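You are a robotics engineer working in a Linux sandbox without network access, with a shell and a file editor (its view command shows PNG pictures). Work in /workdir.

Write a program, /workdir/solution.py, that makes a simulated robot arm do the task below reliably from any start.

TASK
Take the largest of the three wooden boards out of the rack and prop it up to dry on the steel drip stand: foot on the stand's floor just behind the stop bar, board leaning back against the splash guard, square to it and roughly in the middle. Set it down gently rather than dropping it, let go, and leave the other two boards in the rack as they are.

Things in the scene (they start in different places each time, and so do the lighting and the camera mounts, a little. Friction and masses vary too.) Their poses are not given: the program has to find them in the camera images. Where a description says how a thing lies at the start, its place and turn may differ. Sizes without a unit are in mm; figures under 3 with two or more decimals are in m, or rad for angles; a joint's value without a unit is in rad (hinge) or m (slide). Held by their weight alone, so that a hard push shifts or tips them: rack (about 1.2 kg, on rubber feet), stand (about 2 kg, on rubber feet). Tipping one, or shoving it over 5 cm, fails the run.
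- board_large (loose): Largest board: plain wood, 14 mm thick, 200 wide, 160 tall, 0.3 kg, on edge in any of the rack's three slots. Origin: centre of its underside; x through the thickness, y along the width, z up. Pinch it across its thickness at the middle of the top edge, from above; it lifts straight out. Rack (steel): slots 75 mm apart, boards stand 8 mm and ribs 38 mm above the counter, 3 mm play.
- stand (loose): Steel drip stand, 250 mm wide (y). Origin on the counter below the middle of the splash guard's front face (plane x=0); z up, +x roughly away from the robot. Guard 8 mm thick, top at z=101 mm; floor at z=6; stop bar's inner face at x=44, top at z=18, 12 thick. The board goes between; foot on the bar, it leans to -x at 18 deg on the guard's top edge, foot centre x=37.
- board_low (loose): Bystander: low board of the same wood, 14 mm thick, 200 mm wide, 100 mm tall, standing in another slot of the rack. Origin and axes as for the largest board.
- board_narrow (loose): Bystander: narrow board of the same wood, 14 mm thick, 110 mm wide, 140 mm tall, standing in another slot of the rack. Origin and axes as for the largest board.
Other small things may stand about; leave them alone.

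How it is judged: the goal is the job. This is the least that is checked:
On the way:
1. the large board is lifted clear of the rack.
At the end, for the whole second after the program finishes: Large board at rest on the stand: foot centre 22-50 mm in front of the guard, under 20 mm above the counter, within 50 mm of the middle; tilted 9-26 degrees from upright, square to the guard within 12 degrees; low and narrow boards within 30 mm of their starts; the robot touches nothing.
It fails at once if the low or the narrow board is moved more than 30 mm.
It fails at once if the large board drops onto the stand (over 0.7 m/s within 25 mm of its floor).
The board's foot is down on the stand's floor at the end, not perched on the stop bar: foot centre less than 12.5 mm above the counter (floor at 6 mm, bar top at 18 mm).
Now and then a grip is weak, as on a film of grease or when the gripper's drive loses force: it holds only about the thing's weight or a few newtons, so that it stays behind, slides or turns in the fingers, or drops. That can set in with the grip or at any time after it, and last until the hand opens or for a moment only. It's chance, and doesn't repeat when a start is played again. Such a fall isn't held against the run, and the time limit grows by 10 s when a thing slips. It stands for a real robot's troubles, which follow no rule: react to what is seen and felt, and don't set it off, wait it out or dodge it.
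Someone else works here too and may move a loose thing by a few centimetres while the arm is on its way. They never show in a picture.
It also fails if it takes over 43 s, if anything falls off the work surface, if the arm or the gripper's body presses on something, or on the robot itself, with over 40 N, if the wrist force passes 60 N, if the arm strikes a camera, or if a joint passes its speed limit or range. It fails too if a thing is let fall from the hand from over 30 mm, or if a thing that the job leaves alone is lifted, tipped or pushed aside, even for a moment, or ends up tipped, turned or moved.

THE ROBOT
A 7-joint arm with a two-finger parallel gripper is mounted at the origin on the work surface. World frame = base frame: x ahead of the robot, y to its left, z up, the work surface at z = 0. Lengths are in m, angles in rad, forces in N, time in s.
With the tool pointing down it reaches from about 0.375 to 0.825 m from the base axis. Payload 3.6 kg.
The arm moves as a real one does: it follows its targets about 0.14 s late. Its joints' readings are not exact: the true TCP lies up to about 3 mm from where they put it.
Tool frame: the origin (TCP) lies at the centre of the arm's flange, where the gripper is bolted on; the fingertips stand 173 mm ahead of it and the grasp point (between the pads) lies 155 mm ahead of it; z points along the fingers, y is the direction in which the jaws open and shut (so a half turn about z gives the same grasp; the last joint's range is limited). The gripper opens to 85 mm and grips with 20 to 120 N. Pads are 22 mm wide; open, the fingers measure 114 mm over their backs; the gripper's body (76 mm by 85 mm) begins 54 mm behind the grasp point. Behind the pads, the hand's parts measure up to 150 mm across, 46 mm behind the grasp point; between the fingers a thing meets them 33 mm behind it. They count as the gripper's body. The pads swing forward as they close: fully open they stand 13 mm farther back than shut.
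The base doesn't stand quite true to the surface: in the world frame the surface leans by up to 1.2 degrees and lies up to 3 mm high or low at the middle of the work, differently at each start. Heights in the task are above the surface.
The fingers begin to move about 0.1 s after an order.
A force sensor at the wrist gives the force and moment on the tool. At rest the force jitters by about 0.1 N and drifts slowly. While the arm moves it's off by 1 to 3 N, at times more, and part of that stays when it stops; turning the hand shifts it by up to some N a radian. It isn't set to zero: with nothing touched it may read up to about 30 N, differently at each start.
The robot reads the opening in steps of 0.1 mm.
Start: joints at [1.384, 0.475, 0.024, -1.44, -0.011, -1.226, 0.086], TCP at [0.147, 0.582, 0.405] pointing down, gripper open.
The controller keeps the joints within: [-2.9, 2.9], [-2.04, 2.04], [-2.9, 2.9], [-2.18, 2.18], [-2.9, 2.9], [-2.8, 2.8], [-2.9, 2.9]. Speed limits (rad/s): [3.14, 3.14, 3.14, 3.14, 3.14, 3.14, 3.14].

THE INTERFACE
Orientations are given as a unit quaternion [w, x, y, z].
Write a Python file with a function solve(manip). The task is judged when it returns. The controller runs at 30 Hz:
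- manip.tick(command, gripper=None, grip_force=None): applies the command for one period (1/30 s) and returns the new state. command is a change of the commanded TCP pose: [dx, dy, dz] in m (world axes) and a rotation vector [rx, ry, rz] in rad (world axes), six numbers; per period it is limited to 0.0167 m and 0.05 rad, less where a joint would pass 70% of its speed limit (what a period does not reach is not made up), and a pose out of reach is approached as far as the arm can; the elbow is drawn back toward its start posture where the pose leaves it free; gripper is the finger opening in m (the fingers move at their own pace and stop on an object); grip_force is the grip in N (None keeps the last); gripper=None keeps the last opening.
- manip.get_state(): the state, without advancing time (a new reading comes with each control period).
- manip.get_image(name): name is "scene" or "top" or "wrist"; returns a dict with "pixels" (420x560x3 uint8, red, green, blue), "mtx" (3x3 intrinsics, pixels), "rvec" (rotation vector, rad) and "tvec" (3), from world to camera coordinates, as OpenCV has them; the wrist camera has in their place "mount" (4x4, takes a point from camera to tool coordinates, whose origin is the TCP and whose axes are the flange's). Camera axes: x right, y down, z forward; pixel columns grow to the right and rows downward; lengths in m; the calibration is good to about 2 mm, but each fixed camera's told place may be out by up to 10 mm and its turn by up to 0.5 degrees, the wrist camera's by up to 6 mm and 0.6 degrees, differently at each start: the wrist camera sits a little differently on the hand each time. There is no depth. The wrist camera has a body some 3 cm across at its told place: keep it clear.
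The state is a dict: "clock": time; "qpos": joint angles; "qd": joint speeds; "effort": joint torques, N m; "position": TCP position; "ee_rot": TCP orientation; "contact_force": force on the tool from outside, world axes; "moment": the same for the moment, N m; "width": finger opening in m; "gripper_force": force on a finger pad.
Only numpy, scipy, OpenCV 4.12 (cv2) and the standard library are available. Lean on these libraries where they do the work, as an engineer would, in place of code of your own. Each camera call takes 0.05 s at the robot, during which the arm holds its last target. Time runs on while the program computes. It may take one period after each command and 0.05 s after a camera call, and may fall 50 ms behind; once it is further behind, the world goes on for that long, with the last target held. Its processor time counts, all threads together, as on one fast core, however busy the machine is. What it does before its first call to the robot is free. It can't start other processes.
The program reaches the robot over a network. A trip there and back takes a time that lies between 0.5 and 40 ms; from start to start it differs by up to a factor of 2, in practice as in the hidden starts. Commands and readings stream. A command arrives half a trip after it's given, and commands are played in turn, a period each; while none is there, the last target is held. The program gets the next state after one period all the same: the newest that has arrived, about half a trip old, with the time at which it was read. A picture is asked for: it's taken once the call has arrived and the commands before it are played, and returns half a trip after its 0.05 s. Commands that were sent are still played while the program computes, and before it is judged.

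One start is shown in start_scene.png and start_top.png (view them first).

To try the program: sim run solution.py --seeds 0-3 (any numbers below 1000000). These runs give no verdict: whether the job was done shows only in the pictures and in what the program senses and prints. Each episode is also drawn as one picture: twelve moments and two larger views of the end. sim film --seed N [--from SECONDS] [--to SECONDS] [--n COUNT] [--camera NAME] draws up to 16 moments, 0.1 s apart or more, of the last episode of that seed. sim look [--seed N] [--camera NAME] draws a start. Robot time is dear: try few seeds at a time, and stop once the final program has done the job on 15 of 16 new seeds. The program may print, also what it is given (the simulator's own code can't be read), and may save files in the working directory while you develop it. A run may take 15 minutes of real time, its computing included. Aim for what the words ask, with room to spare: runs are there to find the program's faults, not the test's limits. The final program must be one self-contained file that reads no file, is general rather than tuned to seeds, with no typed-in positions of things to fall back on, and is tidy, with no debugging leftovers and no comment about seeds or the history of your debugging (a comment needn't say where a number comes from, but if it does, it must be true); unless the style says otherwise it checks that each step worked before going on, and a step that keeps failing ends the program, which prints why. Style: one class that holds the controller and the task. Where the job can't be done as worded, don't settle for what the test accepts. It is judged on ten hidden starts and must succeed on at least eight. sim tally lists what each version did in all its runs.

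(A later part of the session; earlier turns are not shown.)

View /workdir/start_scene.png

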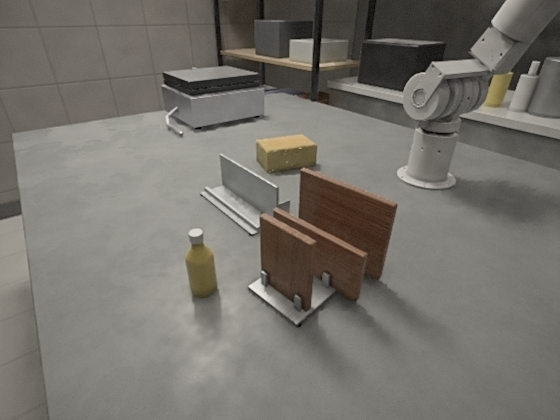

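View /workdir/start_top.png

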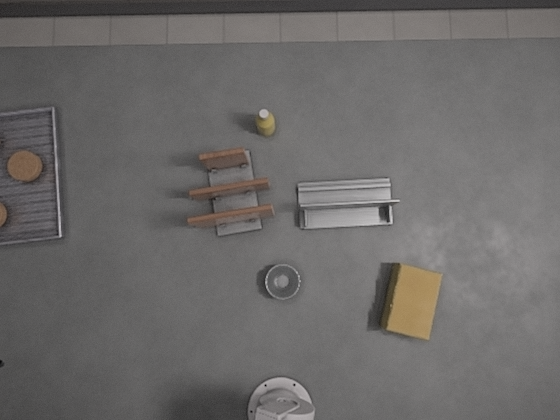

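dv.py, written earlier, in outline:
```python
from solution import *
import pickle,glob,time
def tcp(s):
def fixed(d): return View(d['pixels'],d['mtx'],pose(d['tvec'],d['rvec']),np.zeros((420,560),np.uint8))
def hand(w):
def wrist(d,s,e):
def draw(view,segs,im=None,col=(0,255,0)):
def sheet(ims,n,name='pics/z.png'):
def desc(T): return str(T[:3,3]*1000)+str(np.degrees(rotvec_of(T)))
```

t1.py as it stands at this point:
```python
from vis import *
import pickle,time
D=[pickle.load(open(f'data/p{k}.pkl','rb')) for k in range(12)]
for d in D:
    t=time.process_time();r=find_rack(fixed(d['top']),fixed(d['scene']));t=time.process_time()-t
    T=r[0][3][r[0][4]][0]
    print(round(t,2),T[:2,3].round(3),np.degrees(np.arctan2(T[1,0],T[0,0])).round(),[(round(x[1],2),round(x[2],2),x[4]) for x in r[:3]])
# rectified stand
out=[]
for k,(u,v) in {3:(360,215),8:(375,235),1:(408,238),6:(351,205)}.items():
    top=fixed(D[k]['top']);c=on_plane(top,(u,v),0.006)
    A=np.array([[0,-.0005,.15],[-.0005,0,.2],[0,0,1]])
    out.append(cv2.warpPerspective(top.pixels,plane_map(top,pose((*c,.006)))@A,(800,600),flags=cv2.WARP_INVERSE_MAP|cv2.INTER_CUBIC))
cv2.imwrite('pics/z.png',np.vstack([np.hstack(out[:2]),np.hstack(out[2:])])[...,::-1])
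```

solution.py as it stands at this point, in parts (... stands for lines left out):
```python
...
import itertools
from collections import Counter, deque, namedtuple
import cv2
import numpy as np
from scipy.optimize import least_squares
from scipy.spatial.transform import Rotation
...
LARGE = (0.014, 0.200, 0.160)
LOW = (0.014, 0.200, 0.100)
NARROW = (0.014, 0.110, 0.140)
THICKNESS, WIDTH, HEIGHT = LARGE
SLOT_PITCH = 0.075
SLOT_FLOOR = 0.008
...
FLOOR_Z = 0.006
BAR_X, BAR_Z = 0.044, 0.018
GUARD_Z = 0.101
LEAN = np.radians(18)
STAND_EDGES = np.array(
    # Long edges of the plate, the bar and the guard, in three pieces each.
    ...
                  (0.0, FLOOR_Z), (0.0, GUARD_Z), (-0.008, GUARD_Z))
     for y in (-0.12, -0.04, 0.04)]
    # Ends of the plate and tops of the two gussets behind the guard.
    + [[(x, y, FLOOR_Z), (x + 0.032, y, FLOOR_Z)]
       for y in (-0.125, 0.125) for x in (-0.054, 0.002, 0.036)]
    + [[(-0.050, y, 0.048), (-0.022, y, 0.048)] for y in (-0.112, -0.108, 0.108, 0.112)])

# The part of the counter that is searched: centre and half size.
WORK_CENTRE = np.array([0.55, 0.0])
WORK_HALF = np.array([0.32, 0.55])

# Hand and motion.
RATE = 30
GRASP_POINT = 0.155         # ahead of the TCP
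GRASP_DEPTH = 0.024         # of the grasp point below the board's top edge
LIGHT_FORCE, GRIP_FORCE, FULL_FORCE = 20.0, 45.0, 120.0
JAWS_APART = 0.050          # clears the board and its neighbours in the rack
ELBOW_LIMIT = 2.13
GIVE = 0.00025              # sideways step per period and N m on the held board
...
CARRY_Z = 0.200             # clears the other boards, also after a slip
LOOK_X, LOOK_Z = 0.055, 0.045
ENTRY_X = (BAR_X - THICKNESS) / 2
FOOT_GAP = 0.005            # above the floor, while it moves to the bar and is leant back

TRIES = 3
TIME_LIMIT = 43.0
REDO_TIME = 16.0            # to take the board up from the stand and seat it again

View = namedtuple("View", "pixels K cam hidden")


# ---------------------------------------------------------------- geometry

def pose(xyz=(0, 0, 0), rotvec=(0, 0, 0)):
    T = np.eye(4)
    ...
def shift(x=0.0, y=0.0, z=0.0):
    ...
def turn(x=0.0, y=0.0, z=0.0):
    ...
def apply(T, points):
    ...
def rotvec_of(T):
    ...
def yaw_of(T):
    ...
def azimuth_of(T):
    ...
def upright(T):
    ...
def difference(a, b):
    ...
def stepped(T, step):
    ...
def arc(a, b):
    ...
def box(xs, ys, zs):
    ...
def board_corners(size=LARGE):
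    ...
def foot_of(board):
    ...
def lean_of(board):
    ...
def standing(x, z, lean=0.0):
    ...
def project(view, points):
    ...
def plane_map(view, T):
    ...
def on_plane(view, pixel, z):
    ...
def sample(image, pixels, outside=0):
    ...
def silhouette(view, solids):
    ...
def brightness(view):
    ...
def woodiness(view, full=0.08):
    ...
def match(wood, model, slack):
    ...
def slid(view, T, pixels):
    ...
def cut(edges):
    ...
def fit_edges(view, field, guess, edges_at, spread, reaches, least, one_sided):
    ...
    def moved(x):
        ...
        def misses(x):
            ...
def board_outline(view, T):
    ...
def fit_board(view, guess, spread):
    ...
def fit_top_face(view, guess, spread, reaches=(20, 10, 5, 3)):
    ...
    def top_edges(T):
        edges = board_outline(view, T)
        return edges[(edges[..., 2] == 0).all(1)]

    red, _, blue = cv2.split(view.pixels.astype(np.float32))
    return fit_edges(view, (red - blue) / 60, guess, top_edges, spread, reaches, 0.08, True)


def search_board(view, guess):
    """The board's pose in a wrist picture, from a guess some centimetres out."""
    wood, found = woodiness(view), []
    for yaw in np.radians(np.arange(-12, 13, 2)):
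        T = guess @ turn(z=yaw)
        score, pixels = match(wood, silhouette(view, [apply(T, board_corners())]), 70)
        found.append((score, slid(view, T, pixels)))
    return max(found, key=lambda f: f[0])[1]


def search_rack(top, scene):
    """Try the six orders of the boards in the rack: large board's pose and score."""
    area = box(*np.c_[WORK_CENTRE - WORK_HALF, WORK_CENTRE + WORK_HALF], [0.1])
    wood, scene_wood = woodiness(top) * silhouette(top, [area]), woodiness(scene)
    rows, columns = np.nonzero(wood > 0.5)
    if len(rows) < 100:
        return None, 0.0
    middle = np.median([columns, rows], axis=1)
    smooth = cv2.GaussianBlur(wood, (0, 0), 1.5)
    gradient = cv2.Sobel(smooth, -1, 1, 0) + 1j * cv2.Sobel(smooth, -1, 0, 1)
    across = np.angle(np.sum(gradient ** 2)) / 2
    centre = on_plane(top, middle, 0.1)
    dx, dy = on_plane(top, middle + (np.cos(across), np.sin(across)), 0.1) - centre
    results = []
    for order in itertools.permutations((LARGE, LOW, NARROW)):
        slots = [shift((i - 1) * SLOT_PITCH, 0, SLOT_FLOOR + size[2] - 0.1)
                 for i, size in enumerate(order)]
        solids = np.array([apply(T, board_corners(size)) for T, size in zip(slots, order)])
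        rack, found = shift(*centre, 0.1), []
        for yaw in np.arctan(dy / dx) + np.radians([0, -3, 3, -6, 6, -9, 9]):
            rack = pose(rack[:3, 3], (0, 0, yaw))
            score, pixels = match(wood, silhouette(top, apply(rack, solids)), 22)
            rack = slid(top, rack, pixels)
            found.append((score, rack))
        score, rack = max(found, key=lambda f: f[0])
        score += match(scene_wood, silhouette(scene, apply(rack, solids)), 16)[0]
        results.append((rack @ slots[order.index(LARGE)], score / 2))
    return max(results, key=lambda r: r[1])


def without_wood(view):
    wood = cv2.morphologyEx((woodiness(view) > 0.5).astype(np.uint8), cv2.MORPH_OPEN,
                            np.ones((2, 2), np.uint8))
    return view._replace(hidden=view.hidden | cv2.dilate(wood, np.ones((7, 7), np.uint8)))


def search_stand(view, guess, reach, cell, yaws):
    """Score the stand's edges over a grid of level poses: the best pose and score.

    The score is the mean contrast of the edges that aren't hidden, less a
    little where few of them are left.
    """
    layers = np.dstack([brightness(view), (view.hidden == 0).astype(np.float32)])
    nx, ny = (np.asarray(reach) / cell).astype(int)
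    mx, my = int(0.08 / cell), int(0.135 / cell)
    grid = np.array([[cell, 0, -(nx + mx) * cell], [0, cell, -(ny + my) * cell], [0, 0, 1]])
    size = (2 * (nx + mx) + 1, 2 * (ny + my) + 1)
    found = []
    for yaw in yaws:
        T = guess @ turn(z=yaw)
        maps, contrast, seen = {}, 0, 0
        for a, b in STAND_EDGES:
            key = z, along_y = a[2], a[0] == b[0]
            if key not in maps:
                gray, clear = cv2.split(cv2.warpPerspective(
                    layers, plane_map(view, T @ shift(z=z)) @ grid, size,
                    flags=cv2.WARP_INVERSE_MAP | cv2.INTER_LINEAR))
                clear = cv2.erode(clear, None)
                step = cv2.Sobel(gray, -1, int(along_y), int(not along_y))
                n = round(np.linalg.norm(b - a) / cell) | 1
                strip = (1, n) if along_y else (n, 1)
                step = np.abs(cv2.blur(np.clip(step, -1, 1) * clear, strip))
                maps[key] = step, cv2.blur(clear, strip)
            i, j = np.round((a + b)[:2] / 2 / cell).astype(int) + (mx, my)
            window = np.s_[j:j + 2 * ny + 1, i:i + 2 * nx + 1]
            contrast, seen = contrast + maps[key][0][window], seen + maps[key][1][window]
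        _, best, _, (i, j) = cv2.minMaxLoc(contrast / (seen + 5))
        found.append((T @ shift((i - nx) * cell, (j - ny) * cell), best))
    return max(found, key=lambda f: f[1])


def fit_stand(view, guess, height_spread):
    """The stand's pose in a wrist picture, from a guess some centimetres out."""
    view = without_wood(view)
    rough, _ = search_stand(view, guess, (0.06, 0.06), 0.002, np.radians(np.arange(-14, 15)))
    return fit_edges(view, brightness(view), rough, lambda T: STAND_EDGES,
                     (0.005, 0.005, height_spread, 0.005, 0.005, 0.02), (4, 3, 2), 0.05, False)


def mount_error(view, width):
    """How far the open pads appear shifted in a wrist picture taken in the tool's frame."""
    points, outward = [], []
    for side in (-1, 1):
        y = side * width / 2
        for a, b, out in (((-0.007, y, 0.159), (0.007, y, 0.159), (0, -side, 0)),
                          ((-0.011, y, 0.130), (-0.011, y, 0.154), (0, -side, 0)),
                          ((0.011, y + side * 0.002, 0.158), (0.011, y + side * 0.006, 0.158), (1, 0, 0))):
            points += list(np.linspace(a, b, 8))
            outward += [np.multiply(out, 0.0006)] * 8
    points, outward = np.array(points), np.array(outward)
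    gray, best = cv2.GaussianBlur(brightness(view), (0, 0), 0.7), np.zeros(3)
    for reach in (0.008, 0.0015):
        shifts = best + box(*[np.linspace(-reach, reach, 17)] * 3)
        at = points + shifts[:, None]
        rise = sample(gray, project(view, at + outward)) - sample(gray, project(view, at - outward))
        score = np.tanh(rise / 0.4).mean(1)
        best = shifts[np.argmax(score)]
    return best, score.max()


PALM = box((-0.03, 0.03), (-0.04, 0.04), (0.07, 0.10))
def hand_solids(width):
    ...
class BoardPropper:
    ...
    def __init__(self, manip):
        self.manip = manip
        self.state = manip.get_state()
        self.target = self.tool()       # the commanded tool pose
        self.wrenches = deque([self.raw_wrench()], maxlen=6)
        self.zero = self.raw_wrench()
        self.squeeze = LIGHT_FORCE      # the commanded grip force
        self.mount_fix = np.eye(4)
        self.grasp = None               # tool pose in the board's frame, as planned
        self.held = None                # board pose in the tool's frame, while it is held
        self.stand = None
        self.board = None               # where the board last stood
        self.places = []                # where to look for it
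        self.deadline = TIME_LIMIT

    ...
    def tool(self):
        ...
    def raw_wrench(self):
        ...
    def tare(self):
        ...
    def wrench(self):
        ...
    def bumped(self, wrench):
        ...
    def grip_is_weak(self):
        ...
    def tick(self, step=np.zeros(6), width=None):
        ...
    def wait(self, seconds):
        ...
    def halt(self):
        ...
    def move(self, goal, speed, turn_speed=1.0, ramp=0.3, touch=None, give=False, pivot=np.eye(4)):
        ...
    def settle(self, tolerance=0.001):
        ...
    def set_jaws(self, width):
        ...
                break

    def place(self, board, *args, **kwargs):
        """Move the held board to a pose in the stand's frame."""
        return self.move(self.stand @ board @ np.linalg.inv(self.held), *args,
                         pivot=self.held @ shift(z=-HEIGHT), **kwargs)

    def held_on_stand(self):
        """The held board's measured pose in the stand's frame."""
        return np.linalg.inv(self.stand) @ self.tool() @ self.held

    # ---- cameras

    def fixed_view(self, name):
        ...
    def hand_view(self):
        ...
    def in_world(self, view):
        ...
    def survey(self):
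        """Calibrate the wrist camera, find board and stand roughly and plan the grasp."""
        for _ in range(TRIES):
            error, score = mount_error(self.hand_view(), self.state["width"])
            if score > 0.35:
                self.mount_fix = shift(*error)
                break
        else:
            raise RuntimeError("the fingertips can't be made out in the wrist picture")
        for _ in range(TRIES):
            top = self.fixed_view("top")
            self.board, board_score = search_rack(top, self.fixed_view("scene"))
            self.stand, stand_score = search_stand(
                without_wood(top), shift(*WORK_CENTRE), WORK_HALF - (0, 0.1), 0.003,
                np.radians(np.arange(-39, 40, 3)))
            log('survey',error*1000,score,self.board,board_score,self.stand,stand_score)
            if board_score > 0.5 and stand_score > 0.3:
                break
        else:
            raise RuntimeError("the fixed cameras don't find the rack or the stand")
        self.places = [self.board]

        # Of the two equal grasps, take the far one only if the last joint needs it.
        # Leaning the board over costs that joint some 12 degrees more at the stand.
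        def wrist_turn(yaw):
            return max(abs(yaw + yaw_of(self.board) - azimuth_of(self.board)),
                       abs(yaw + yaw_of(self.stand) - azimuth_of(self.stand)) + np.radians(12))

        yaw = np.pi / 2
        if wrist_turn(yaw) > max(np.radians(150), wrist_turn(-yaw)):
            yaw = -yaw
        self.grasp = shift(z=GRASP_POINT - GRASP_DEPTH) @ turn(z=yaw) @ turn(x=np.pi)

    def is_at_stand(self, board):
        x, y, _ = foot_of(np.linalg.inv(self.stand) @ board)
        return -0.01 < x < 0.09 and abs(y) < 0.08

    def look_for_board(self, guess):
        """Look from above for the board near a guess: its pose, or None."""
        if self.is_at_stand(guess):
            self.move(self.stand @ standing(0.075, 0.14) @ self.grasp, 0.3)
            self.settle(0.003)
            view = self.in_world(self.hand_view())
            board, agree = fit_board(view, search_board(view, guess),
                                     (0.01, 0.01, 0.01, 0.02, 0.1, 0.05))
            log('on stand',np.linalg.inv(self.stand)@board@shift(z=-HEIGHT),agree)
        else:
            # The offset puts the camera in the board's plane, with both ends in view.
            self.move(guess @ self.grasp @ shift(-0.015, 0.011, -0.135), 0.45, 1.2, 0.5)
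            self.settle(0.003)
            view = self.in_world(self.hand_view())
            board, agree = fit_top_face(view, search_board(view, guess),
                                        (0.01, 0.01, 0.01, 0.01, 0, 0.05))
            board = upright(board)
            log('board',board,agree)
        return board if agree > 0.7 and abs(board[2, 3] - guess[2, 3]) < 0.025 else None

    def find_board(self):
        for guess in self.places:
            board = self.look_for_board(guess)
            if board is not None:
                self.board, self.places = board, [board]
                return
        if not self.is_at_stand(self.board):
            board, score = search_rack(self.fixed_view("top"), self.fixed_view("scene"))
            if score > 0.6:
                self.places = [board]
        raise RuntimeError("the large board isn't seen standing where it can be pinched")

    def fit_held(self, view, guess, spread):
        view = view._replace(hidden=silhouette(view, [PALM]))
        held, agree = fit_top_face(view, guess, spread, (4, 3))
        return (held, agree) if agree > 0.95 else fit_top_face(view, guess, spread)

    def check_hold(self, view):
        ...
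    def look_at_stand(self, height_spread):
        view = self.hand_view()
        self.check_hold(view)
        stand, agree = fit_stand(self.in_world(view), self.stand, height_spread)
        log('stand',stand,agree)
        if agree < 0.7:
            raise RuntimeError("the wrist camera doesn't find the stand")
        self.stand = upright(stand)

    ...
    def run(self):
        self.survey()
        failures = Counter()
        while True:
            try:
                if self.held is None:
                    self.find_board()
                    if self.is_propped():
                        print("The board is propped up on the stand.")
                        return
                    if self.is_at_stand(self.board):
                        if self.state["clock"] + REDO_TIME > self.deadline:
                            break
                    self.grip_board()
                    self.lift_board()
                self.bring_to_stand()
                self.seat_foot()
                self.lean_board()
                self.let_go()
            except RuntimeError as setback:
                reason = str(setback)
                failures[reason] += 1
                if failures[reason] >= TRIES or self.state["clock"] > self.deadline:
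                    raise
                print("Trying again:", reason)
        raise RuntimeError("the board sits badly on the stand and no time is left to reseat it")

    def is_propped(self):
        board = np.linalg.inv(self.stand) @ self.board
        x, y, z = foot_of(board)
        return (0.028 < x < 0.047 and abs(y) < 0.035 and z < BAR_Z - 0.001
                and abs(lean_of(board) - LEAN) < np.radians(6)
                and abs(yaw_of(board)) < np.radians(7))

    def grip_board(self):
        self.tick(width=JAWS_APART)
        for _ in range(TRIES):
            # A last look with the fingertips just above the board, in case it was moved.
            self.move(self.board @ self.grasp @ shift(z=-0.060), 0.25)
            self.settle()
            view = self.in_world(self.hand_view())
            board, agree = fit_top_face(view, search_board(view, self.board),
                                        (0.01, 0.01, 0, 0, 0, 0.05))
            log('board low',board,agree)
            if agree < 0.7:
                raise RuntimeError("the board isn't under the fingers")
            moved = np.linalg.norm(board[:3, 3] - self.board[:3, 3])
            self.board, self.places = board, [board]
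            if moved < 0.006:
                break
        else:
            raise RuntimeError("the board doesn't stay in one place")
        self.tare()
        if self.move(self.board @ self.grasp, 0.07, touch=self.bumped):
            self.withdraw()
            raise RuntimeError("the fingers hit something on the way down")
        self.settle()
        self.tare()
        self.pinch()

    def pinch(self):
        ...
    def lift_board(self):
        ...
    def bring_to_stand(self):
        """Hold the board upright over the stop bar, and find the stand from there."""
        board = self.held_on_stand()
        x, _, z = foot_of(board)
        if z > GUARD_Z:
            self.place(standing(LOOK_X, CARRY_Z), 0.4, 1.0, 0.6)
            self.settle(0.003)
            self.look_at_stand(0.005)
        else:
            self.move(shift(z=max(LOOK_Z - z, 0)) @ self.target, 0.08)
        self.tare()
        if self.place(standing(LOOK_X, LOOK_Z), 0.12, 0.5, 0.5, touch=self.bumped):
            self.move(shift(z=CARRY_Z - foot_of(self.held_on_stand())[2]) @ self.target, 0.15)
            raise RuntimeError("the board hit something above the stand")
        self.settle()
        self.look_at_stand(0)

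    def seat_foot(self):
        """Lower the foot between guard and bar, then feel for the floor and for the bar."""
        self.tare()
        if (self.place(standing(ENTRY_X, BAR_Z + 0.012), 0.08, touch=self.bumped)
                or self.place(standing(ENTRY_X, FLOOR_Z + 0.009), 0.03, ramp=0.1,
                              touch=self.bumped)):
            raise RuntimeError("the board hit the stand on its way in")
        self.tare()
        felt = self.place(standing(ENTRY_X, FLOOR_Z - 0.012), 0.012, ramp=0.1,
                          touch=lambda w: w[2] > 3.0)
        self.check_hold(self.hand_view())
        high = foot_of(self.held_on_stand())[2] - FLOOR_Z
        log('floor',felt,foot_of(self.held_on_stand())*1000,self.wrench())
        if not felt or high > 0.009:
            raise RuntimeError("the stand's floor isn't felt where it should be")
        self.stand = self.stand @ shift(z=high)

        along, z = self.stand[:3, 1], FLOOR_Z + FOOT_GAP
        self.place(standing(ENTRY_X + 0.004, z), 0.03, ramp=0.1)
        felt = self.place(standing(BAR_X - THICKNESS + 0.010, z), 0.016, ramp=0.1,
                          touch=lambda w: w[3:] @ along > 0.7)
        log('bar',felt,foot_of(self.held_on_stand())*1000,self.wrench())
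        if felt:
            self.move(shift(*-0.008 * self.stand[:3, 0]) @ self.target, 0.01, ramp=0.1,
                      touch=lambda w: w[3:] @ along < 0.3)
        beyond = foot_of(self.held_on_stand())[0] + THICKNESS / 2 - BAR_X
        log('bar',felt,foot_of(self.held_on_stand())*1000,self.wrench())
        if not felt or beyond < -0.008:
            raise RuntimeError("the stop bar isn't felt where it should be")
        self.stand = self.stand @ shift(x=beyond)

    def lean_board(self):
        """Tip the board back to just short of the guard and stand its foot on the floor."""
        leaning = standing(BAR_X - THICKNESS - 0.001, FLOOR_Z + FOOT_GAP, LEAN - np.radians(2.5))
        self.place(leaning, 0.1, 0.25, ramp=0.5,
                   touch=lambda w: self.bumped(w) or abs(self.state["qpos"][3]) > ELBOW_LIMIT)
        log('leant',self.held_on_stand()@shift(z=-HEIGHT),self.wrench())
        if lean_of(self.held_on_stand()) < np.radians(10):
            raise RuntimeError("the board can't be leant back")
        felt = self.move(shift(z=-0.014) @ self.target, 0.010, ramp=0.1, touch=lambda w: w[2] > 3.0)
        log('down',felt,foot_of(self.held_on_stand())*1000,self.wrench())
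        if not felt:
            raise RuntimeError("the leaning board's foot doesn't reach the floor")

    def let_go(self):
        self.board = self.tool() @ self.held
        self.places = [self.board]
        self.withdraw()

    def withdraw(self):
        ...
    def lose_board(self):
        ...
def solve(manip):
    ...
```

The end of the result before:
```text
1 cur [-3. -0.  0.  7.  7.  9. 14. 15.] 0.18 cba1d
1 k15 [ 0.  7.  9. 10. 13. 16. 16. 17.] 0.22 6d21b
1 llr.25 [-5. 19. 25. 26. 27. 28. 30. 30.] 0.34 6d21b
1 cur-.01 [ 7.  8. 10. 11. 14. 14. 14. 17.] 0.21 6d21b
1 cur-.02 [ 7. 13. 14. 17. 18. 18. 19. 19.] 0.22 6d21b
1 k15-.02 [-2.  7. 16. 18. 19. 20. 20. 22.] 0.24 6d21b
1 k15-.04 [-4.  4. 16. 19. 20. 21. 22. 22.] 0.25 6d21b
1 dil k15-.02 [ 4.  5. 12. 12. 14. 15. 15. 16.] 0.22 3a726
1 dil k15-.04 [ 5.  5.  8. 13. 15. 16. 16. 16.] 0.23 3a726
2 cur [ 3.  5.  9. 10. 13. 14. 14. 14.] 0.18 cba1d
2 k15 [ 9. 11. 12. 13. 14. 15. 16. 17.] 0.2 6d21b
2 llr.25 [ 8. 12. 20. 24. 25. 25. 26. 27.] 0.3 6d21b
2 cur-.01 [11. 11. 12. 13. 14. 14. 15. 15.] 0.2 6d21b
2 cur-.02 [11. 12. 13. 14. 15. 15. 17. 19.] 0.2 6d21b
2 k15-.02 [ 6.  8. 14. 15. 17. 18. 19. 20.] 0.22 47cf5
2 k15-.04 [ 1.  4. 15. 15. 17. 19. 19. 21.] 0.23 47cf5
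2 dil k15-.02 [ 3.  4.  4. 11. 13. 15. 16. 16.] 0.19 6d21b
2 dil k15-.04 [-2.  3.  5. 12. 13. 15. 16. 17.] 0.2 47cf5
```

```bash
cd /workdir; python3 - <<'E'
s=open('part1.py').read()
s=s.replace('''
# The part of the counter''','''# Strips of bare counter in front of the plate and behind it.
STAND_MARGINS = np.array([[(x, y, FLOOR_Z), (x, y + 0.08, FLOOR_Z)]
                          for x in (-0.111, -0.099, -0.087, -0.075, 0.084, 0.096, 0.108, 0.120)
                          for y in (-0.12, -0.04, 0.04)])

# The part of the counter''')
a=s.index("def search_stand");b=s.index("def mount_error")
s=s[:a]+'''def search_stand(view, guess, reach, cell, yaws):
    """Score the stand's model over a grid of level poses: the best pose and score.

    The score is the mean contrast of the edges that aren't hidden, less where
    few of them are left or where edges run through the margins.
    """
    layers = np.dstack([brightness(view), (view.hidden == 0).astype(np.float32)])
    nx, ny = (np.asarray(reach) / cell).astype(int)
    rim = int(0.135 / cell)
    grid = np.array([[cell, 0, -(nx + rim) * cell], [0, cell, -(ny + rim) * cell], [0, 0, 1]])
    size = (2 * (nx + rim) + 1, 2 * (ny + rim) + 1)

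    def total(maps, edges):
        centres = np.round(edges.mean(1)[:, :2] / cell).astype(int) + rim
        return sum(maps[j:j + 2 * ny + 1, i:i + 2 * nx + 1] for i, j in centres)

    heights, lengthwise = STAND_EDGES[:, 0, 2], STAND_EDGES[:, 0, 0] == STAND_EDGES[:, 1, 0]
    found = []
    for yaw in yaws:
        T = guess @ turn(z=yaw)
        contrast = seen = clutter = 0
        for z, along_y in sorted(set(zip(heights, lengthwise))):
            edges = STAND_EDGES[(heights == z) & (lengthwise == along_y)]
            gray, clear = cv2.split(cv2.warpPerspective(
                layers, plane_map(view, T @ shift(z=z)) @ grid, size,
                flags=cv2.WARP_INVERSE_MAP | cv2.INTER_LINEAR))
            clear = cv2.erode(clear, None)
            step = cv2.Sobel(gray, -1, int(along_y), int(not along_y), scale=1.5)
            n = round(np.linalg.norm(edges[0, 1] - edges[0, 0]) / cell) | 1
            strip = (1, n) if along_y else (n, 1)
            step = np.abs(cv2.blur(np.clip(step, -1, 1) * clear, strip))
            contrast, seen = contrast + total(step, edges), seen + total(cv2.blur(clear, strip), edges)
            if along_y and z == FLOOR_Z:
                clutter = total(cv2.dilate(step, np.ones((1, int(0.012 / cell) | 1))), STAND_MARGINS)
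        _, best, _, (i, j) = cv2.minMaxLoc(contrast / (seen + 10) - 0.015 * clutter)
        found.append((T @ shift((i - nx) * cell, (j - ny) * cell), best))
    return max(found, key=lambda f: f[1])


def fit_stand(view, guess, height_spread):
    """The stand's pose in a wrist picture, from a guess some centimetres out."""
    rough, _ = search_stand(view, guess, (0.06, 0.06), 0.002, np.radians(np.arange(-12, 13)))
    return fit_edges(view, brightness(view), rough, lambda T: STAND_EDGES,
                     (0.005, 0.005, height_spread, 0.005, 0.005, 0.02), (4, 3, 2), 0.05, False)


'''+s[b:]
a=s.index("def without_wood");b=s.index("def search_stand")
s=s[:a]+'''def hide(view, mask):
    return view._replace(hidden=view.hidden | cv2.dilate(mask, np.ones((7, 7), np.uint8)))


'''+s[b:]
open('part1.py','w').write(s)
s=open('part2.py').read()
s=s.replace("without_wood(top), shift","hide(top, (woodiness(top) > 0.5).astype(np.uint8)), shift")
s=s.replace("stand_score > 0.3","stand_score > 0.25")
s=s.replace('''        stand, agree = fit_stand(self.in_world(view), self.stand, height_spread)
        log('stand',stand,agree)
        if agree < 0.7:
''','''        view = hide(view, silhouette(view, [apply(self.held, board_corners())]))
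        stand, agree = fit_stand(self.in_world(view), self.stand, height_spread)
        log('stand',stand,agree)
        if agree < 0.6 or abs(stand[2, 3]) > 0.022:
            self.rise()
''')
s=s.replace('''            self.move(shift(z=CARRY_Z - foot_of(self.held_on_stand())[2]) @ self.target, 0.15)
''','''            self.rise()
''')
s=s.replace('''    def held_on_stand(self):''','''    def rise(self):
        """Take the held board straight up to carrying height."""
        self.move(shift(z=CARRY_Z - foot_of(self.held_on_stand())[2]) @ self.target, 0.2)

    def held_on_stand(self):''')
s=s.replace("standing(0.075, 0.14) @ self.grasp, 0.3)","standing(0.075, 0.14) @ self.grasp @ shift(-0.04), 0.3)")
s=s.replace("(0.01, 0.01, 0.01, 0.02, 0.1, 0.05))","(0.01, 0.01, 0.0005, 0.003, 0.1, 0.05))")
s=s.replace('''        return (0.028 < x < 0.047 and abs(y) < 0.035 and z < BAR_Z - 0.001''','''        return (0.027 < x < 0.045 and abs(y) < 0.040 and z < BAR_Z''')
a=s.index("        if (self.place(standing(ENTRY_X, BAR_Z + 0.012)");b=s.index("        along, z = self.stand")
s=s[:a]+'''        if self.place(standing(ENTRY_X, BAR_Z + 0.012), 0.08, touch=self.bumped):
            raise RuntimeError("the board hit the stand on its way in")
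        felt = self.place(standing(ENTRY_X, FLOOR_Z + 0.009), 0.03, ramp=0.1,
                          touch=lambda w: w[2] > 5.0)
        if not felt:
            self.tare()
            felt = self.place(standing(ENTRY_X, FLOOR_Z - 0.015), 0.012, ramp=0.1,
                              touch=lambda w: w[2] > 3.0)
        self.check_hold(self.hand_view())
        log('floor',felt,foot_of(self.held_on_stand())*1000,self.wrench())
        if not felt:
            raise RuntimeError("the stand's floor isn't felt")
        seen = self.stand
        self.stand = seen @ shift(z=foot_of(self.held_on_stand())[2] - FLOOR_Z)

        # Meeting the bar's side also proves that the foot isn't on top of the bar.
'''+s[b:]
s=s.replace('''        if not felt or beyond < -0.008:
''','''        if not felt or beyond < -0.008:
            self.stand = seen
''')
open('part2.py','w').write(s)
E
cat part1.py part2.py > solution.py
cat >> dv.py <<'E'
def without_wood(v): return hide(v,cv2.morphologyEx((woodiness(v)>.5).astype(np.uint8),cv2.MORPH_OPEN,np.ones((2,2))))
E
cat > t9.py <<'E'
from dv import *
cases=pickle.load(open('cases.pkl','rb'));rng=np.random.default_rng(0)
G=shift(z=GRASP_POINT - GRASP_DEPTH)@turn(z=np.pi/2)@turn(x=np.pi)
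for n,v,S,h in cases:
    if len(n)==5:
        ev,V=load(n);s=[s for vv,s in V if np.array_equal(vv.pixels,v.pixels)][0]
        v=hide(v,silhouette(v,[apply(tcp(s)@np.linalg.inv(G),board_corners())]))
    r=''
    for k in range(4):
        g=S@pose((*rng.uniform(-.045,.045,2),0),(0,0,rng.uniform(-.1,.1)))
        if h:g[2,3]=0
        t=time.process_time();T,a=fit_stand(v,g,.005 if h else 0);d=np.linalg.inv(S)@T;t=time.process_time()-t
        r+=' %s %.1f %.2f |'%(d[:3,3]*1000,np.degrees(yaw_of(d)),a)
    print(n,int(h),r,round(t,2))
for f in [f'data/p{k}.pkl' for k in range(12)]:
    d=pickle.load(open(f,'rb'));top=without_wood(fixed(d['top']));t=time.process_time();A=(shift(*WORK_CENTRE),WORK_HALF-(0,.1),.003,np.radians(np.arange(-39,40,3)))
    T,s=search_stand(top,*A);t=time.process_time()-t
    h=top.hidden.copy();u,v=project(top,T[:3,3]).astype(int);h[v-35:v+35,u-65:u+65]=1
    print(desc(T),round(s,2),round(search_stand(top._replace(hidden=h),*A)[1],2),round(t,2))
for f in sorted(glob.glob('rec/*')):
    ev,V=load(f[4:9]);k=-1;S=None
    for e in ev:
        if e[0]=='im' and e[1]=='wrist': k+=1
        if e[0]=='log' and e[2][0]=='stand': S=upright(e[2][1])
        if e[0]=='log' and e[2][0]=='on stand':
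            g=S@standing(.03,.006,.27);v=V[k][0]
            T,a=fit_board(v,search_board(v,g),(0.01, 0.01, 0.0005, 0.003, 0.1, 0.05));print(f,desc(np.linalg.inv(S)@T@shift(z=-HEIGHT)),a)
E
python3 t9.py
```

```text
380 1  [ 0.   0.1 -0.3] -0.1 0.92 | [-0.   0.  -0.1] -0.1 0.90 | [-0.1  0.2 -0.8] 0.0 0.88 | [-0.  -0.1  0.3] 0.0 0.88 | 0.14
397 1  [-0.   0.1  0.4] -0.0 0.96 | [-0.   0.1  0.2] 0.0 0.97 | [0.1 0.2 0.4] -0.0 0.97 | [0.1 0.2 0.4] -0.0 0.98 | 0.21
516 1  [-0.   0.1  0.1] -0.1 0.98 | [ 0.  -0.   0.2] 0.0 0.98 | [-0.1  0.  -0.2] -0.0 0.98 | [ 0.  -0.   0.2] 0.0 0.98 | 0.18
522 1  [ 0.   0.1 -0.2] -0.1 0.99 | [0.  0.1 0.1] -0.1 1.00 | [ 0.   0.2 -0.1] -0.0 1.00 | [ 0. -0. -0.] -0.1 1.00 | 0.13
32e39 1  [ 0.3 -0.   0.8] 0.1 1.00 | [ 0.1 -0.1  0.4] 0.1 1.00 | [ 0.2 -0.   0.5] 0.2 1.00 | [ 0.2 -0.2  0.3] -0.1 0.99 | 0.14
32e39 0  [-0. -0.  0.] -0.1 0.81 | [-0.1 -3.1  0. ] 0.5 0.86 | [-0.2  0.5  0. ] -0.0 0.84 | [-0.3  0.1  0. ] -0.1 0.87 | 0.15
3a726 1  [-0.1  0.  -0.5] 0.0 0.93 | [-0.3  0.2 -1.6] -0.2 0.84 | [-0.4  0.2 -1.7] -0.2 0.86 | [-0.1  0.  -0.4] 0.0 0.91 | 0.13
3a726 0  [0.2 0.  0. ] 0.1 0.89 | [-0.  -0.1  0. ] 0.0 0.95 | [0.1 0.  0. ] 0.1 0.88 | [0. 0. 0.] 0.0 0.94 | 0.15
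3de1d 1  [ 0.9 -0.   2. ] 0.0 0.98 | [ 0.9 -0.   1.9] 0.0 0.97 | [ 1.  -0.1  2. ] 0.0 1.00 | [ 0.9 -0.   2.1] -0.0 0.98 | 0.14
3de1d 0  [0.2 0.1 0. ] 0.1 0.93 | [0.2 3.4 0. ] -0.1 0.81 | [0.3 0.1 0. ] 0.1 0.86 | [0.4 0.  0. ] 0.2 0.90 | 0.16
47a90 1  [ 0.   0.1 -0.1] 0.0 0.95 | [0.  0.1 0. ] -0.0 0.95 | [-0.1  0.1  0.1] -0.0 0.94 | [-0.1  0.1 -0.3] 0.0 0.93 | 0.13
47a90 0  [-0.3  0.   0. ] 0.1 0.90 | [ 0.3 -0.   0. ] 0.4 0.77 | [-0.3 -0.   0. ] 0.0 0.89 | [-0.3  0.8  0. ] 0.2 0.76 | 0.16
47cf5 1  [ 0.2 -0.   1.2] 0.1 0.81 | [ 0.1 -0.   0.7] -0.0 0.79 | [-0.1  0.3 -1.3] 0.3 0.84 | [ 0.1 -0.   0.6] 0.0 0.80 | 0.14
47cf5 0  [-5.1 -0.2  0. ] 0.3 0.83 | [-5.1 -0.2  0. ] 0.3 0.87 | [-5.1 -0.1  0. ] 0.2 0.93 | [-5.1 -0.2  0. ] 0.2 0.93 | 0.14
4e01c 1  [ 1.1 -0.2  2.7] -0.7 0.92 | [1.  0.1 1.4] -0.9 0.93 | [ 1.2 -0.2  2.5] -0.7 0.93 | [0.5 1.7 1.9] -0.2 0.97 | 0.15
4e01c 0  [-0.2 -0.   0. ] 0.0 0.91 | [-0.2 -0.   0. ] 0.1 1.00 | [-0.2 -0.   0. ] 0.2 1.00 | [-0.2 -0.   0. ] 0.1 0.89 | 0.14
4f51b 1  [-0.   0.4  0.8] 0.2 0.95 | [ 0.1  0.  -1. ] -0.0 0.89 | [0.2 0.4 1.1] 0.1 0.99 | [-0.4  0.6  0.1] 0.5 0.94 | 0.12
4f51b 0  [-0.  0.  0.] -0.0 0.90 | [-0.   0.1  0. ] -0.1 0.88 | [-0.   0.1  0. ] -0.0 0.86 | [-0.  -0.2  0. ] -0.0 0.89 | 0.14
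6d21b 1  [ 1.2 -0.6  5.1] -0.0 0.97 | [ 0.5 -0.   1.8] -0.1 0.96 | [ 1.3 -0.6  5.2] 0.0 0.97 | [ 1.2 -0.6  5.4] -0.0 0.97 | 0.19
6d21b 0  [ 0.2 -0.1  0. ] -0.0 0.95 | [ 0.  -0.1  0. ] -0.1 0.95 | [ 0.2 -0.1  0. ] -0.0 0.95 | [ 0.  -0.1  0. ] -0.0 0.95 | 0.21
71672 1  [ 0.2 -0.1  0.6] 0.0 1.00 | [0.4 0.1 1. ] 0.1 0.99 | [0.2 1.5 1.6] -0.2 0.94 | [0.8 2.5 3.3] -0.0 0.94 | 0.2
71672 0  [ 0.1 -0.1  0. ] 0.1 0.88 | [ 0.1 -0.   0. ] 0.0 0.87 | [0.1 0.  0. ] 0.2 0.87 | [ 0.1 -0.   0. ] -0.0 0.87 | 0.15
76f52 1  [0.7 0.1 0.6] 0.1 0.95 | [0.5 0.1 0.7] 0.0 0.95 | [0.5 0.1 0.5] 0.0 0.96 | [0.5 0.1 0.5] 0.0 0.95 | 0.13
acbae 1  [-0.2  0.1 -0.5] -0.1 0.97 | [-0.2  0.  -0.5] -0.0 0.99 | [-0.2  0.1 -0.7] -0.1 0.99 | [-0.2 -0.  -0.4] -0.0 0.99 | 0.17
acbae 0  [-0.3  0.   0. ] -0.3 0.89 | [-0.4  0.   0. ] -0.6 0.87 | [-0.6  0.   0. ] -0.5 0.96 | [-0.1  0.   0. ] -0.2 0.91 | 0.15
cb39a 1  [ 2.6 -0.   3.7] -0.3 0.88 | [ 0.1  0.  -0.1] 0.0 0.99 | [-0.  -0.1  0.2] 0.0 0.96 | [ 0.  -0.1  0.2] 0.1 0.97 | 0.13
cb39a 0  [-0.1 -0.1  0. ] -0.2 0.99 | [ 0.1 -0.   0. ] 0.0 0.90 | [ 0.6 -0.   0. ] -0.2 0.94 | [-1.  -1.3  0. ] 0.2 0.83 | 0.15
cba1d 1  [-0.   0.2 -0.2] -0.1 0.93 | [ 0.  -0.  -0.1] 0.0 0.97 | [-0.   0.  -0.2] 0.1 0.93 | [-0.   0.  -0.1] -0.0 0.97 | 0.12
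cba1d 0  [-2.8 -0.1  0. ] -0.5 0.77 | [-0.4 -0.   0. ] -0.2 0.83 | [-0.1  3.4  0. ] -0.0 0.81 | [0.  3.1 0. ] -0.2 0.81 | 0.14
cc23f 1  [-0.5 -0.  -1.1] 0.2 0.95 | [-0.4  0.  -1.3] 0.2 0.97 | [-0.6 -0.1 -1.3] -0.0 0.99 | [-0.4 -0.1 -1.2] 0.1 0.95 | 0.12
cc23f 0  [-0.   0.2  0. ] -0.0 0.94 | [0. 0. 0.] 0.0 0.94 | [-0.1 -0.   0. ] -0.1 0.95 | [-0.1  0.2  0. ] -0.0 0.94 | 0.14
[549.8 225.3   0. ][ 0.  0. -3.] 0.5 0.17 0.51
[ 442.5 -331.5    0. ][  0.   0. -15.] 0.53 0.2 0.45
[434.1 248.5   0. ][  0.   0. -12.] 0.56 0.18 0.43
[ 517.8 -238.7    0. ][0. 0. 6.] 0.53 0.2 0.48
[635.9 216.1   0. ][  0.   0. -15.] 0.52 0.17 0.48
[ 476.5 -143.9    0. ][  0.   0. -12.] 0.54 0.23 0.47
[ 556.6 -223.9    0. ][ 0.  0. -6.] 0.44 0.17 0.48
[512.3 148.4   0. ][ 0.  0. 12.] 0.47 0.18 0.46
[ 462.3 -289.4    0. ][ 0.  0. -6.] 0.58 0.17 0.48
[505.1 202.3   0. ][ 0.  0. 15.] 0.56 0.19 0.49
[ 438.  -324.4    0. ][ 0.  0. 12.] 0.61 0.14 0.47
[ 474.6 -253.9    0. ][  0.   0. -12.] 0.54 0.15 0.42
rec/32e39.pkl [36.9 -3.1  8.2][ -0.  -15.9  -0.1] 1.0
rec/3a726.pkl [35.6 -0.1  8.2][  0.7 -16.4   0.2] 1.0
rec/3de1d.pkl [38.4  0.7  8.9][ -0.3 -17.1   0.8] 1.0
rec/47a90.pkl [39.9 -1.   9.8][  0.7 -18.5  -0. ] 1.0
rec/47cf5.pkl [32.3 -3.9  8.6][ -0.1 -16.6  -0.3] 0.9487179487179487
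rec/4e01c.pkl [39.1  0.6  9.4][  0.1 -18.3  -0.3] 1.0
rec/4f51b.pkl [37.2 -2.2  8.5][ -0.9 -16.5   0.6] 0.9743589743589743
rec/6d21b.pkl [39.3 -3.1  9.8][ -0.8 -18.2   0.1] 0.9743589743589743
rec/71672.pkl [37.8 -3.6  8.5][ -0.7 -16.5   0.3] 1.0
rec/acbae.pkl [36.6 -4.6  8.9][ -1.4 -17.2   0.2] 1.0
rec/cba1d.pkl [39.6 -2.8 10.4][ -0.2 -18.9   0. ] 1.0
rec/cc23f.pkl [38.3 -0.5  8.8][  0.1 -17.1  -0.1] 1.0
```

```bash
cd /workdir; python3 - <<'E'
s=open('part1.py').read()
a=s.index("def search_board");b=s.index("def search_rack")
s=s[:a]+'''def search_board(view, guess, leans=(0,)):
    """The board's pose in a wrist picture, from a guess some centimetres out."""
    wood, found = woodiness(view), []
    for yaw, lean in itertools.product(np.radians(np.arange(-12, 13, 2)), leans):
        T = guess @ shift(z=-HEIGHT) @ turn(z=yaw) @ turn(y=-lean) @ shift(z=HEIGHT)
        score, pixels = match(wood, silhouette(view, [apply(T, board_corners())]), 70)
        found.append((score, slid(view, T, pixels)))
    return max(found, key=lambda f: f[0])[1]


'''+s[b:]
open('part1.py','w').write(s)
s=open('part2.py').read()
a=s.index("    def look_for_board(");b=s.index("    def fit_held(")
s=s[:a]+'''    def look_for_board(self):
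        """Look from above for the board near where it last stood: its pose, or None."""
        if self.is_at_stand(self.board):
            self.move(self.stand @ standing(0.075, 0.14) @ self.grasp @ shift(-0.04), 0.3)
            self.settle(0.003)
            view = self.in_world(self.hand_view())
            guess = search_board(view, self.stand @ standing(BAR_X - THICKNESS, FLOOR_Z),
                                 leans=np.radians([0, 9, 18, 27]))
            board, agree = fit_board(view, guess, (0.01, 0.01, 0.0005, 0.003, 0.1, 0.05))
            log('on stand',np.linalg.inv(self.stand)@board@shift(z=-HEIGHT),agree)
            return board if agree > 0.7 else None
        # The offset puts the camera in the board's plane, with both ends in view.
        self.move(self.board @ self.grasp @ shift(-0.015, 0.011, -0.135), 0.45, 1.2, 0.5)
        self.settle(0.003)
        view = self.in_world(self.hand_view())
        board, agree = fit_top_face(view, search_board(view, self.board),
                                    (0.01, 0.01, 0.01, 0.01, 0, 0.05))
        log('board',board,agree)
        right_height = abs(board[2, 3] - SLOT_FLOOR - HEIGHT) < 0.025
        return upright(board) if agree > 0.8 and right_height else None

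    def find_board(self):
        board = self.look_for_board()
        if board is None:
            if not self.is_at_stand(self.board):
                board, score = search_rack(self.fixed_view("top"), self.fixed_view("scene"))
                if score > 0.7:
                    self.board = board
            raise RuntimeError("the large board isn't seen standing where it can be pinched")
        self.board = board

'''+s[b:]
s=s.replace("        self.places = []                # where to look for it\n","")
s=s.replace("        self.places = [self.board]\n","")
s=s.replace("self.board, self.places = board, [board]","self.board = board")
s=s.replace('''        self.look_at_stand(0)
''','''        self.look_at_stand(0)
        if foot_of(self.held_on_stand())[2] < BAR_Z + 0.012:
            raise RuntimeError("the board has slid down too far to pass over the bar")
''')
s=s.replace('''                self.seat_foot()
                self.lean_board()
''','''                self.lean_board(*self.seat_foot())
''')
a=s.index("        seen = self.stand\n");b=s.index("        log('leant'")
s=s[:a]+'''        floor_z = foot_of(self.held_on_stand())[2]

        # Meeting the bar's side also proves that the foot isn't on top of the bar.
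        along, z = self.stand[:3, 1], floor_z + FOOT_GAP
        self.place(standing(ENTRY_X + 0.002, z), 0.03, ramp=0.1)
        felt = self.place(standing(BAR_X - THICKNESS + 0.013, z), 0.016, ramp=0.1,
                          touch=lambda w: w[3:] @ along > 0.7)
        log('bar',felt,foot_of(self.held_on_stand())*1000,self.wrench())
        if felt:
            self.move(shift(*-0.008 * self.stand[:3, 0]) @ self.target, 0.01, ramp=0.1,
                      touch=lambda w: w[3:] @ along < 0.3)
        bar_x = foot_of(self.held_on_stand())[0] + THICKNESS / 2
        log('bar',felt,foot_of(self.held_on_stand())*1000,self.wrench())
        if not felt or bar_x < BAR_X - 0.010:
            raise RuntimeError("the stop bar isn't felt where it should be")
        return bar_x, floor_z

    def lean_board(self, bar_x, floor_z):
        """Tip the board back to just short of the guard and stand its foot on the floor."""
        leaning = standing(bar_x - THICKNESS - 0.001, floor_z + FOOT_GAP, LEAN - np.radians(2.5))
        self.place(leaning, 0.1, 0.25, ramp=0.5,
                   touch=lambda w: self.bumped(w) or abs(self.state["qpos"][3]) > ELBOW_LIMIT)
'''+s[b:]
s=s.replace('''        """Lower the foot between guard and bar, then feel for the floor and for the bar."""''','''        """Lower the foot between guard and bar. Returns the bar's x and floor's z, as felt."""''')
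open('part2.py','w').write(s)
E
cat > build.sh <<'E'
cat part1.py part2.py rec.py > dev.py
cat part1.py part2.py | grep -vE "^ +log\(|log\('WEAK'|self\._w=" > solution.py
E
sh build.sh
# fault injection, dev only
python3 - <<'E'
s=open('dev.py').read()
open('f_flip.py','w').write(s.replace("if wrist_turn(yaw) > max(np.radians(150), wrist_turn(-yaw)):","if True:"))
open('f_redo.py','w').write(s.replace("if self.is_propped():","self._n=getattr(self,'_n',0)+1\n                    if self.is_propped() and self._n>2:").replace("REDO_TIME = 16.0","REDO_TIME = 0"))
open('f_drop.py','w').write(s.replace("        floor_z = foot_of(self.held_on_stand())[2]\n","""        floor_z = foot_of(self.held_on_stand())[2]
        if not hasattr(self,'_d'):
            self._d=1;h=self.held;self.held=None;self.set_jaws(0.02);self.move(shift(z=.05)@self.target,.2);self.held=h;self.tick(width=0.0);self.wait(1)
"""))
E
sim run f_flip.py --seeds 21,25 > o2.txt 2>&1 || (sim run f_flip.py --seeds 21 > o2.txt; sim run f_flip.py --seeds 25 >> o2.txt); sim run f_redo.py --seeds 23 >> o2.txt; sim run f_drop.py --seeds 6 >> o2.txt; grep -vE "closed|open |drawn" o2.txt
```

```text
seed 21: ran (28.72 s, 0.62 s of it while the program computed)
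  peaks (forces smoothed over 0.04 s; joint_speed as a share of its limit): {'wrist_N': 15.04, 'joint_speed': 0.33}
  printed:
    0.1 survey [ 1.19  0.19 -0.94] 0.8396773 [416.5 327.8 168. ][ 0.   0.  -7.9] 0.8948 [ 473.8 -170.9    0. ][  0.   0. -12.] 0.5034
    4.3 board [409.  313.7 164. ][-0.1  0.  -5.7] 1
    6.0 board low [409.6 313.3 164. ][ 0.  0. -6.] 1
    8.8 ref [0.4 0.4 0. ][ 0.  0. -0.] 1
    9.8 held [0.  0.  0.3][0.3 0.  0. ] 1 [-0.36  0.11 -3.2  -0.02  0.01  0.01] 0.0135 46.74
    13.8 held [-0.   0.1  0.2][ 0.2 -0.   0. ] 1 [-0.13 -0.02 -3.34 -0.01  0.01 -0.  ] 0.0135 46.54
    13.8 stand [ 456.3 -179.6   -1. ][ -0.2  -1.3 -13. ] 0.7568
    16.2 held [-0.   0.   0.9][0.7 0.  0. ] 1 [-0.01  0.15  0.08 -0.   -0.    0.  ] 0.0135 46.57
    16.2 stand [ 457.  -179.8   -1. ][  0.1   1.4 -13.1] 0.9057
    19.3 held [-0.   0.   0.9][0.7 0.  0. ] 1 [-2.19  2.04 15.8   0.45  0.83 -0.  ] 0.0135 49.03
    19.3 floor True [22.72  0.03  7.11] [-2.19  2.04 15.8   0.45  0.83 -0.  ]
    21.3 bar True [42.88  0.08 12.32] [-3.52  0.69  0.73  0.25  1.    0.01]
    21.8 bar True [42.32 -0.01 12.04] [-0.68  0.17 -0.21  0.01  0.08  0.  ]
    23.6 leant [41.5  0.1 14.8][  0.  -15.5   0. ] [ 0.42  0.   -0.17  0.04  0.33 -0.04]
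    24.5 down True [42.34 -0.08  9.27] [-0.95  0.87  7.46 -0.13  0.18 -0.02]
    27.3 on stand [38.1 -3.6  5.8][ -0.9 -16.9   0.4] 0.9778
    The board is propped up on the stand.
    rec 76f52 qmax [1.39 0.48 0.48 2.06 0.21 1.4  2.4 ]
    chatter 0.15 at 8.2
seed 25: ran (28.55 s, 0.83 s of it while the program computed)
  peaks (forces smoothed over 0.04 s; joint_speed as a share of its limit): {'wrist_N': 7.18, 'joint_speed': 0.31}
  printed:
    0.1 survey [-3.38 -3.62  0.37] 0.8345356 [629.  259.8 168. ][0.  0.  7.5] 0.9256 [ 576.7 -360.3    0. ][0. 0. 9.] 0.4923
    4.5 board [643.3 261.3 160.8][-0.  -0.   9.9] 1
    5.7 board low [640.9 265.9 160.8][ 0.  0. 10.] 1
    8.1 ref [-0.4 -2.6  0. ][0. 0. 0.] 1
    9.1 held [0. 0. 0.][-0. -0. -0.] 1 [ 0.31 -0.13 -2.45  0.01  0.01  0.  ] 0.0135 49.08
    13.3 held [ 0.  -0.2 -0.7][0.2 0.  0. ] 1 [ 0.13 -0.1  -2.42  0.01  0.01  0.01] 0.0135 49.09
    13.3 stand [ 586.5 -369.6   -2.7][ 0.1  1.  10.2] 0.9595
    15.7 held [ 0.  -0.1  0.2][ 0.4  0.  -0. ] 1 [ 0.05 -0.14  0.28 -0.01  0.   -0.  ] 0.0135 49.08
    15.7 stand [ 582.9 -369.6   -2.7][ 0.2 -2.4 10.6] 0.8421
    19.2 held [0.  0.  0.5][ 0.4  0.  -0. ] 1 [-0.87  1.38  8.73  0.27  0.26  0.  ] 0.0135 50.2
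    19.2 floor True [22.53 -0.87  3.4 ] [-0.87  1.38  8.73  0.27  0.26  0.  ]
    21.0 bar True [39.28 -0.54  8.15] [-3.42 -0.14  0.68 -0.07  1.   -0.13]
    21.6 bar True [38.15  0.82  6.66] [ 0.09 -0.06  0.01  0.01  0.01 -0.01]
    23.4 leant [37.6  0.1 10.3][  0.  -15.5   0. ] [ 0.02 -0.2   0.33 -0.09  0.31  0.07]
    24.3 down True [38.16 -0.78  5.15] [-0.85  0.76  7.1   0.05  0.01  0.09]
    27.1 on stand [39.5 -2.8  6. ][  0.3 -18.3  -0.5] 0.9783
    The board is propped up on the stand.
    rec 47cf5 qmax [1.39 0.8  0.33 1.48 0.2  1.63 1.89]
    chatter 0.36 at 20.8
2 run
seed 23: stopped at 43.00 s: out of time (43.0 s, 0.69 s of it while the program computed)
  peaks (forces smoothed over 0.04 s; joint_speed as a share of its limit): {'wrist_N': 11.75, 'joint_speed': 0.33}; upsets: ['stand was moved 27 mm at 12.5 s']
  printed:
    0.1 survey [-2.    0.44 -4.19] 0.8131874 [544.9 252.3 168. ][0.  0.  0.8] 0.9214 [ 448.8 -236.1    0. ][ 0.  0. -9.] 0.5191
    3.0 board [542.7 255.9 165. ][-0.1 -0.   1.8] 1
    4.3 board low [541.2 256.6 165. ][0. 0. 2.] 1
    6.7 ref [-0.2 -0.5  0. ][0. 0. 0.] 1
    7.7 held [-0.  -0.1 -0.4][ 0.2  0.  -0. ] 1 [ 0.42 -0.12 -2.54 -0.   -0.01  0.  ] 0.0135 45.69
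    11.7 held [0. 0. 0.][-0.  0. -0.] 1 [ 0.64 -1.14 -2.48 -0.01  0.01  0.15] 0.0135 45.63
    11.7 stand [ 449.7 -234.2    6.7][-1.1 -0.1 -9.5] 0.9691
    13.9 held [ 0. -0.  0.][-0. -0. -0.] 1 [-0.03 -0.   -0.22 -0.01 -0.01  0.01] 0.0135 45.63
    13.9 stand [ 469.6 -217.6    6.7][-0.4 -0.4 -9.7] 0.9683
    17.4 held [-0.   0.1  0.4][-0.2 -0.  -0. ] 1 [-0.93  1.27 12.13  0.52  0.27 -0.  ] 0.0135 47.77
    17.4 floor True [22.12 -0.28  0.67] [-0.93  1.27 12.13  0.52  0.27 -0.  ]
    19.1 bar True [36.3   0.08  5.01] [-3.14  0.27  0.72  0.22  1.04  0.26]
    19.6 bar True [35.29  0.14  3.53] [ 0.16 -0.03  0.15  0.01  0.08  0.03]
    21.4 leant [34.  -0.3  7.2][ -0.  -15.5  -0. ] [ 0.35 -0.21  1.07  0.16  0.52 -0.01]
    22.2 down True [34.62 -0.26  2.47] [-1.93  0.77  8.87  0.33  0.46  0.05]
    25.1 on stand [40.5 -2.5  6.6][ -0.7 -19.6   0.3] 1
    26.7 board low [ 456.4 -215.8  164.2][ -2.4 -19.5  -9.5] 1
    29.2 ref [-0.4 -0.2  0. ][0.  0.  0.1] 1
    30.2 held [ 0.   0.  -0.3][ 0.2 -0.  -0. ] 1 [-0.01  0.58 -2.48  0.07  0.17  0.01] 0.0135 43.67
    33.0 held [ 0.   0.  -0.3][ 0.2 -0.  -0. ] 1 [-0.1  -0.2  -1.15 -0.22 -0.64  0.02] 0.0135 43.73
    33.0 stand [ 470.3 -217.1    6.7][-0.6 -0.3 -9.7] 0.9583
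    36.4 held [ 0.  -0.1 -0.5][ 0.6 -0.  -0. ] 1 [-0.31  0.73  6.86 -0.4   0.15 -0.02] 0.0135 44.51
    36.4 floor True [22.14  0.6   3.03] [-0.31  0.73  6.86 -0.4   0.15 -0.02]
    38.1 bar True [37.13  0.12  7.35] [-4.09  0.7   0.74  0.25  1.19  0.3 ]
    38.5 bar True [35.86  0.32  5.93] [-0.49  0.14  0.04  0.01  0.04  0.02]
    40.4 leant [34.3 -0.3  9.7][ -0.  -15.5  -0. ] [ 0.09  0.29  0.63  0.16  0.5  -0.01]
    41.1 down True [35.33 -0.16  5.31] [-0.63  1.35  5.96 -0.06  0.41 -0.02]
    rec 6d21b qmax [1.38 0.58 0.13 2.06 0.21 1.42 1.97]
    chatter 0.18 at 24.6
1 run
seed 6: ran (41.08 s, 1.25 s of it while the program computed)
  peaks (forces smoothed over 0.04 s; joint_speed as a share of its limit): {'wrist_N': 9.49, 'joint_speed': 0.4}
  printed:
    0.1 survey [-1.    2.19 -3.  ] 0.7897112 [423.6 194.2 168. ][ 0.  0. 15.] 0.9131 [ 556.6 -223.9    0. ][ 0.  0. -6.] 0.4422
    3.0 board [423.5 195.1 169.8][ 0.   0.  13.8] 1
    4.6 board low [424.1 196.2 169.8][ 0.   0.  13.8] 1
    7.0 ref [-0.3  0.1  0. ][0.  0.  0.1] 1
    8.0 held [ 0.   0.1 -0.1][-0.2 -0.  -0. ] 1 [-0.03  0.04 -3.47  0.    0.    0.01] 0.0135 45.89
    11.9 held [ 0.  -0.1 -1. ][ 0.5  0.  -0. ] 1 [ 0.28  0.01 -3.43  0.01  0.08 -0.17] 0.0135 45.95
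    11.9 stand [ 556.3 -227.8    0.4][-0.1  1.2 -5.1] 0.9896
    14.2 held [ 0. -0. -1.][0.5 0.  0. ] 1 [-0.09 -0.1  -0.04 -0.01 -0.02  0.01] 0.0135 45.94
    14.2 stand [ 556.4 -225.1    0.4][ 0.7  1.3 -5.8] 0.8
    17.6 held [ 0.   0.  -1.3][0.7 0.  0. ] 1 [-0.19  1.32  7.63 -0.16  0.28 -0.02] 0.0135 47.11
    17.6 floor True [22.56 -0.19  3.31] [-0.19  1.32  7.63 -0.16  0.28 -0.02]
    18.7 WEAK 0
    Trying again: the board has dropped from the fingers
    21.5 on stand [20.3 -1.6  5.9][-0.1  0.9 -0. ] 1
    22.9 board low [ 579.8 -228.   166.3][-0.   0.9 -6. ] 1
    25.4 ref [-0.9 -0.1  0. ][0. 0. 0.] 1
    26.4 held [ 0.   0.2 -0.8][-0. -0.  0.] 1 [ 0.04  0.07 -3.52  0.01  0.   -0.  ] 0.0135 45.99
    28.5 held [ 0.   0.1 -0.7][-0.1  0.   0. ] 1 [ 0.01  0.16 -0.01  0.    0.02  0.02] 0.0135 45.97
    28.5 stand [ 556.3 -224.8    0.4][ 0.5  1.3 -5.8] 0.8261
    31.7 held [-0.   0.2 -0.9][0. 0. 0.] 1 [-1.16  0.91  8.9   0.08  0.42 -0.01] 0.0135 47.52
    31.7 floor True [22.51 -0.2   5.94] [-1.16  0.91  8.9   0.08  0.42 -0.01]
    33.5 bar True [38.25  0.11 10.51] [-3.1   0.36  0.58  0.14  0.94  0.26]
    33.9 bar True [37.12 -0.37  8.96] [0.03 0.07 0.25 0.   0.06 0.01]
    35.7 leant [35.8 -0.4 12.8][  0.  -15.5  -0.1] [ 0.61 -0.05 -0.18 -0.1   0.31  0.11]
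    36.6 down True [36.92 -0.32  7.27] [-0.54  0.34  7.31 -0.26  0.1   0.12]
    39.5 on stand [38.7  0.6  5.8][  0.1 -17.2   0.6] 1
    The board is propped up on the stand.
    rec 32e39 qmax [1.39 0.65 0.14 1.93 0.11 1.51 1.89]
    chatter 0.28 at 2.3
1 run
```

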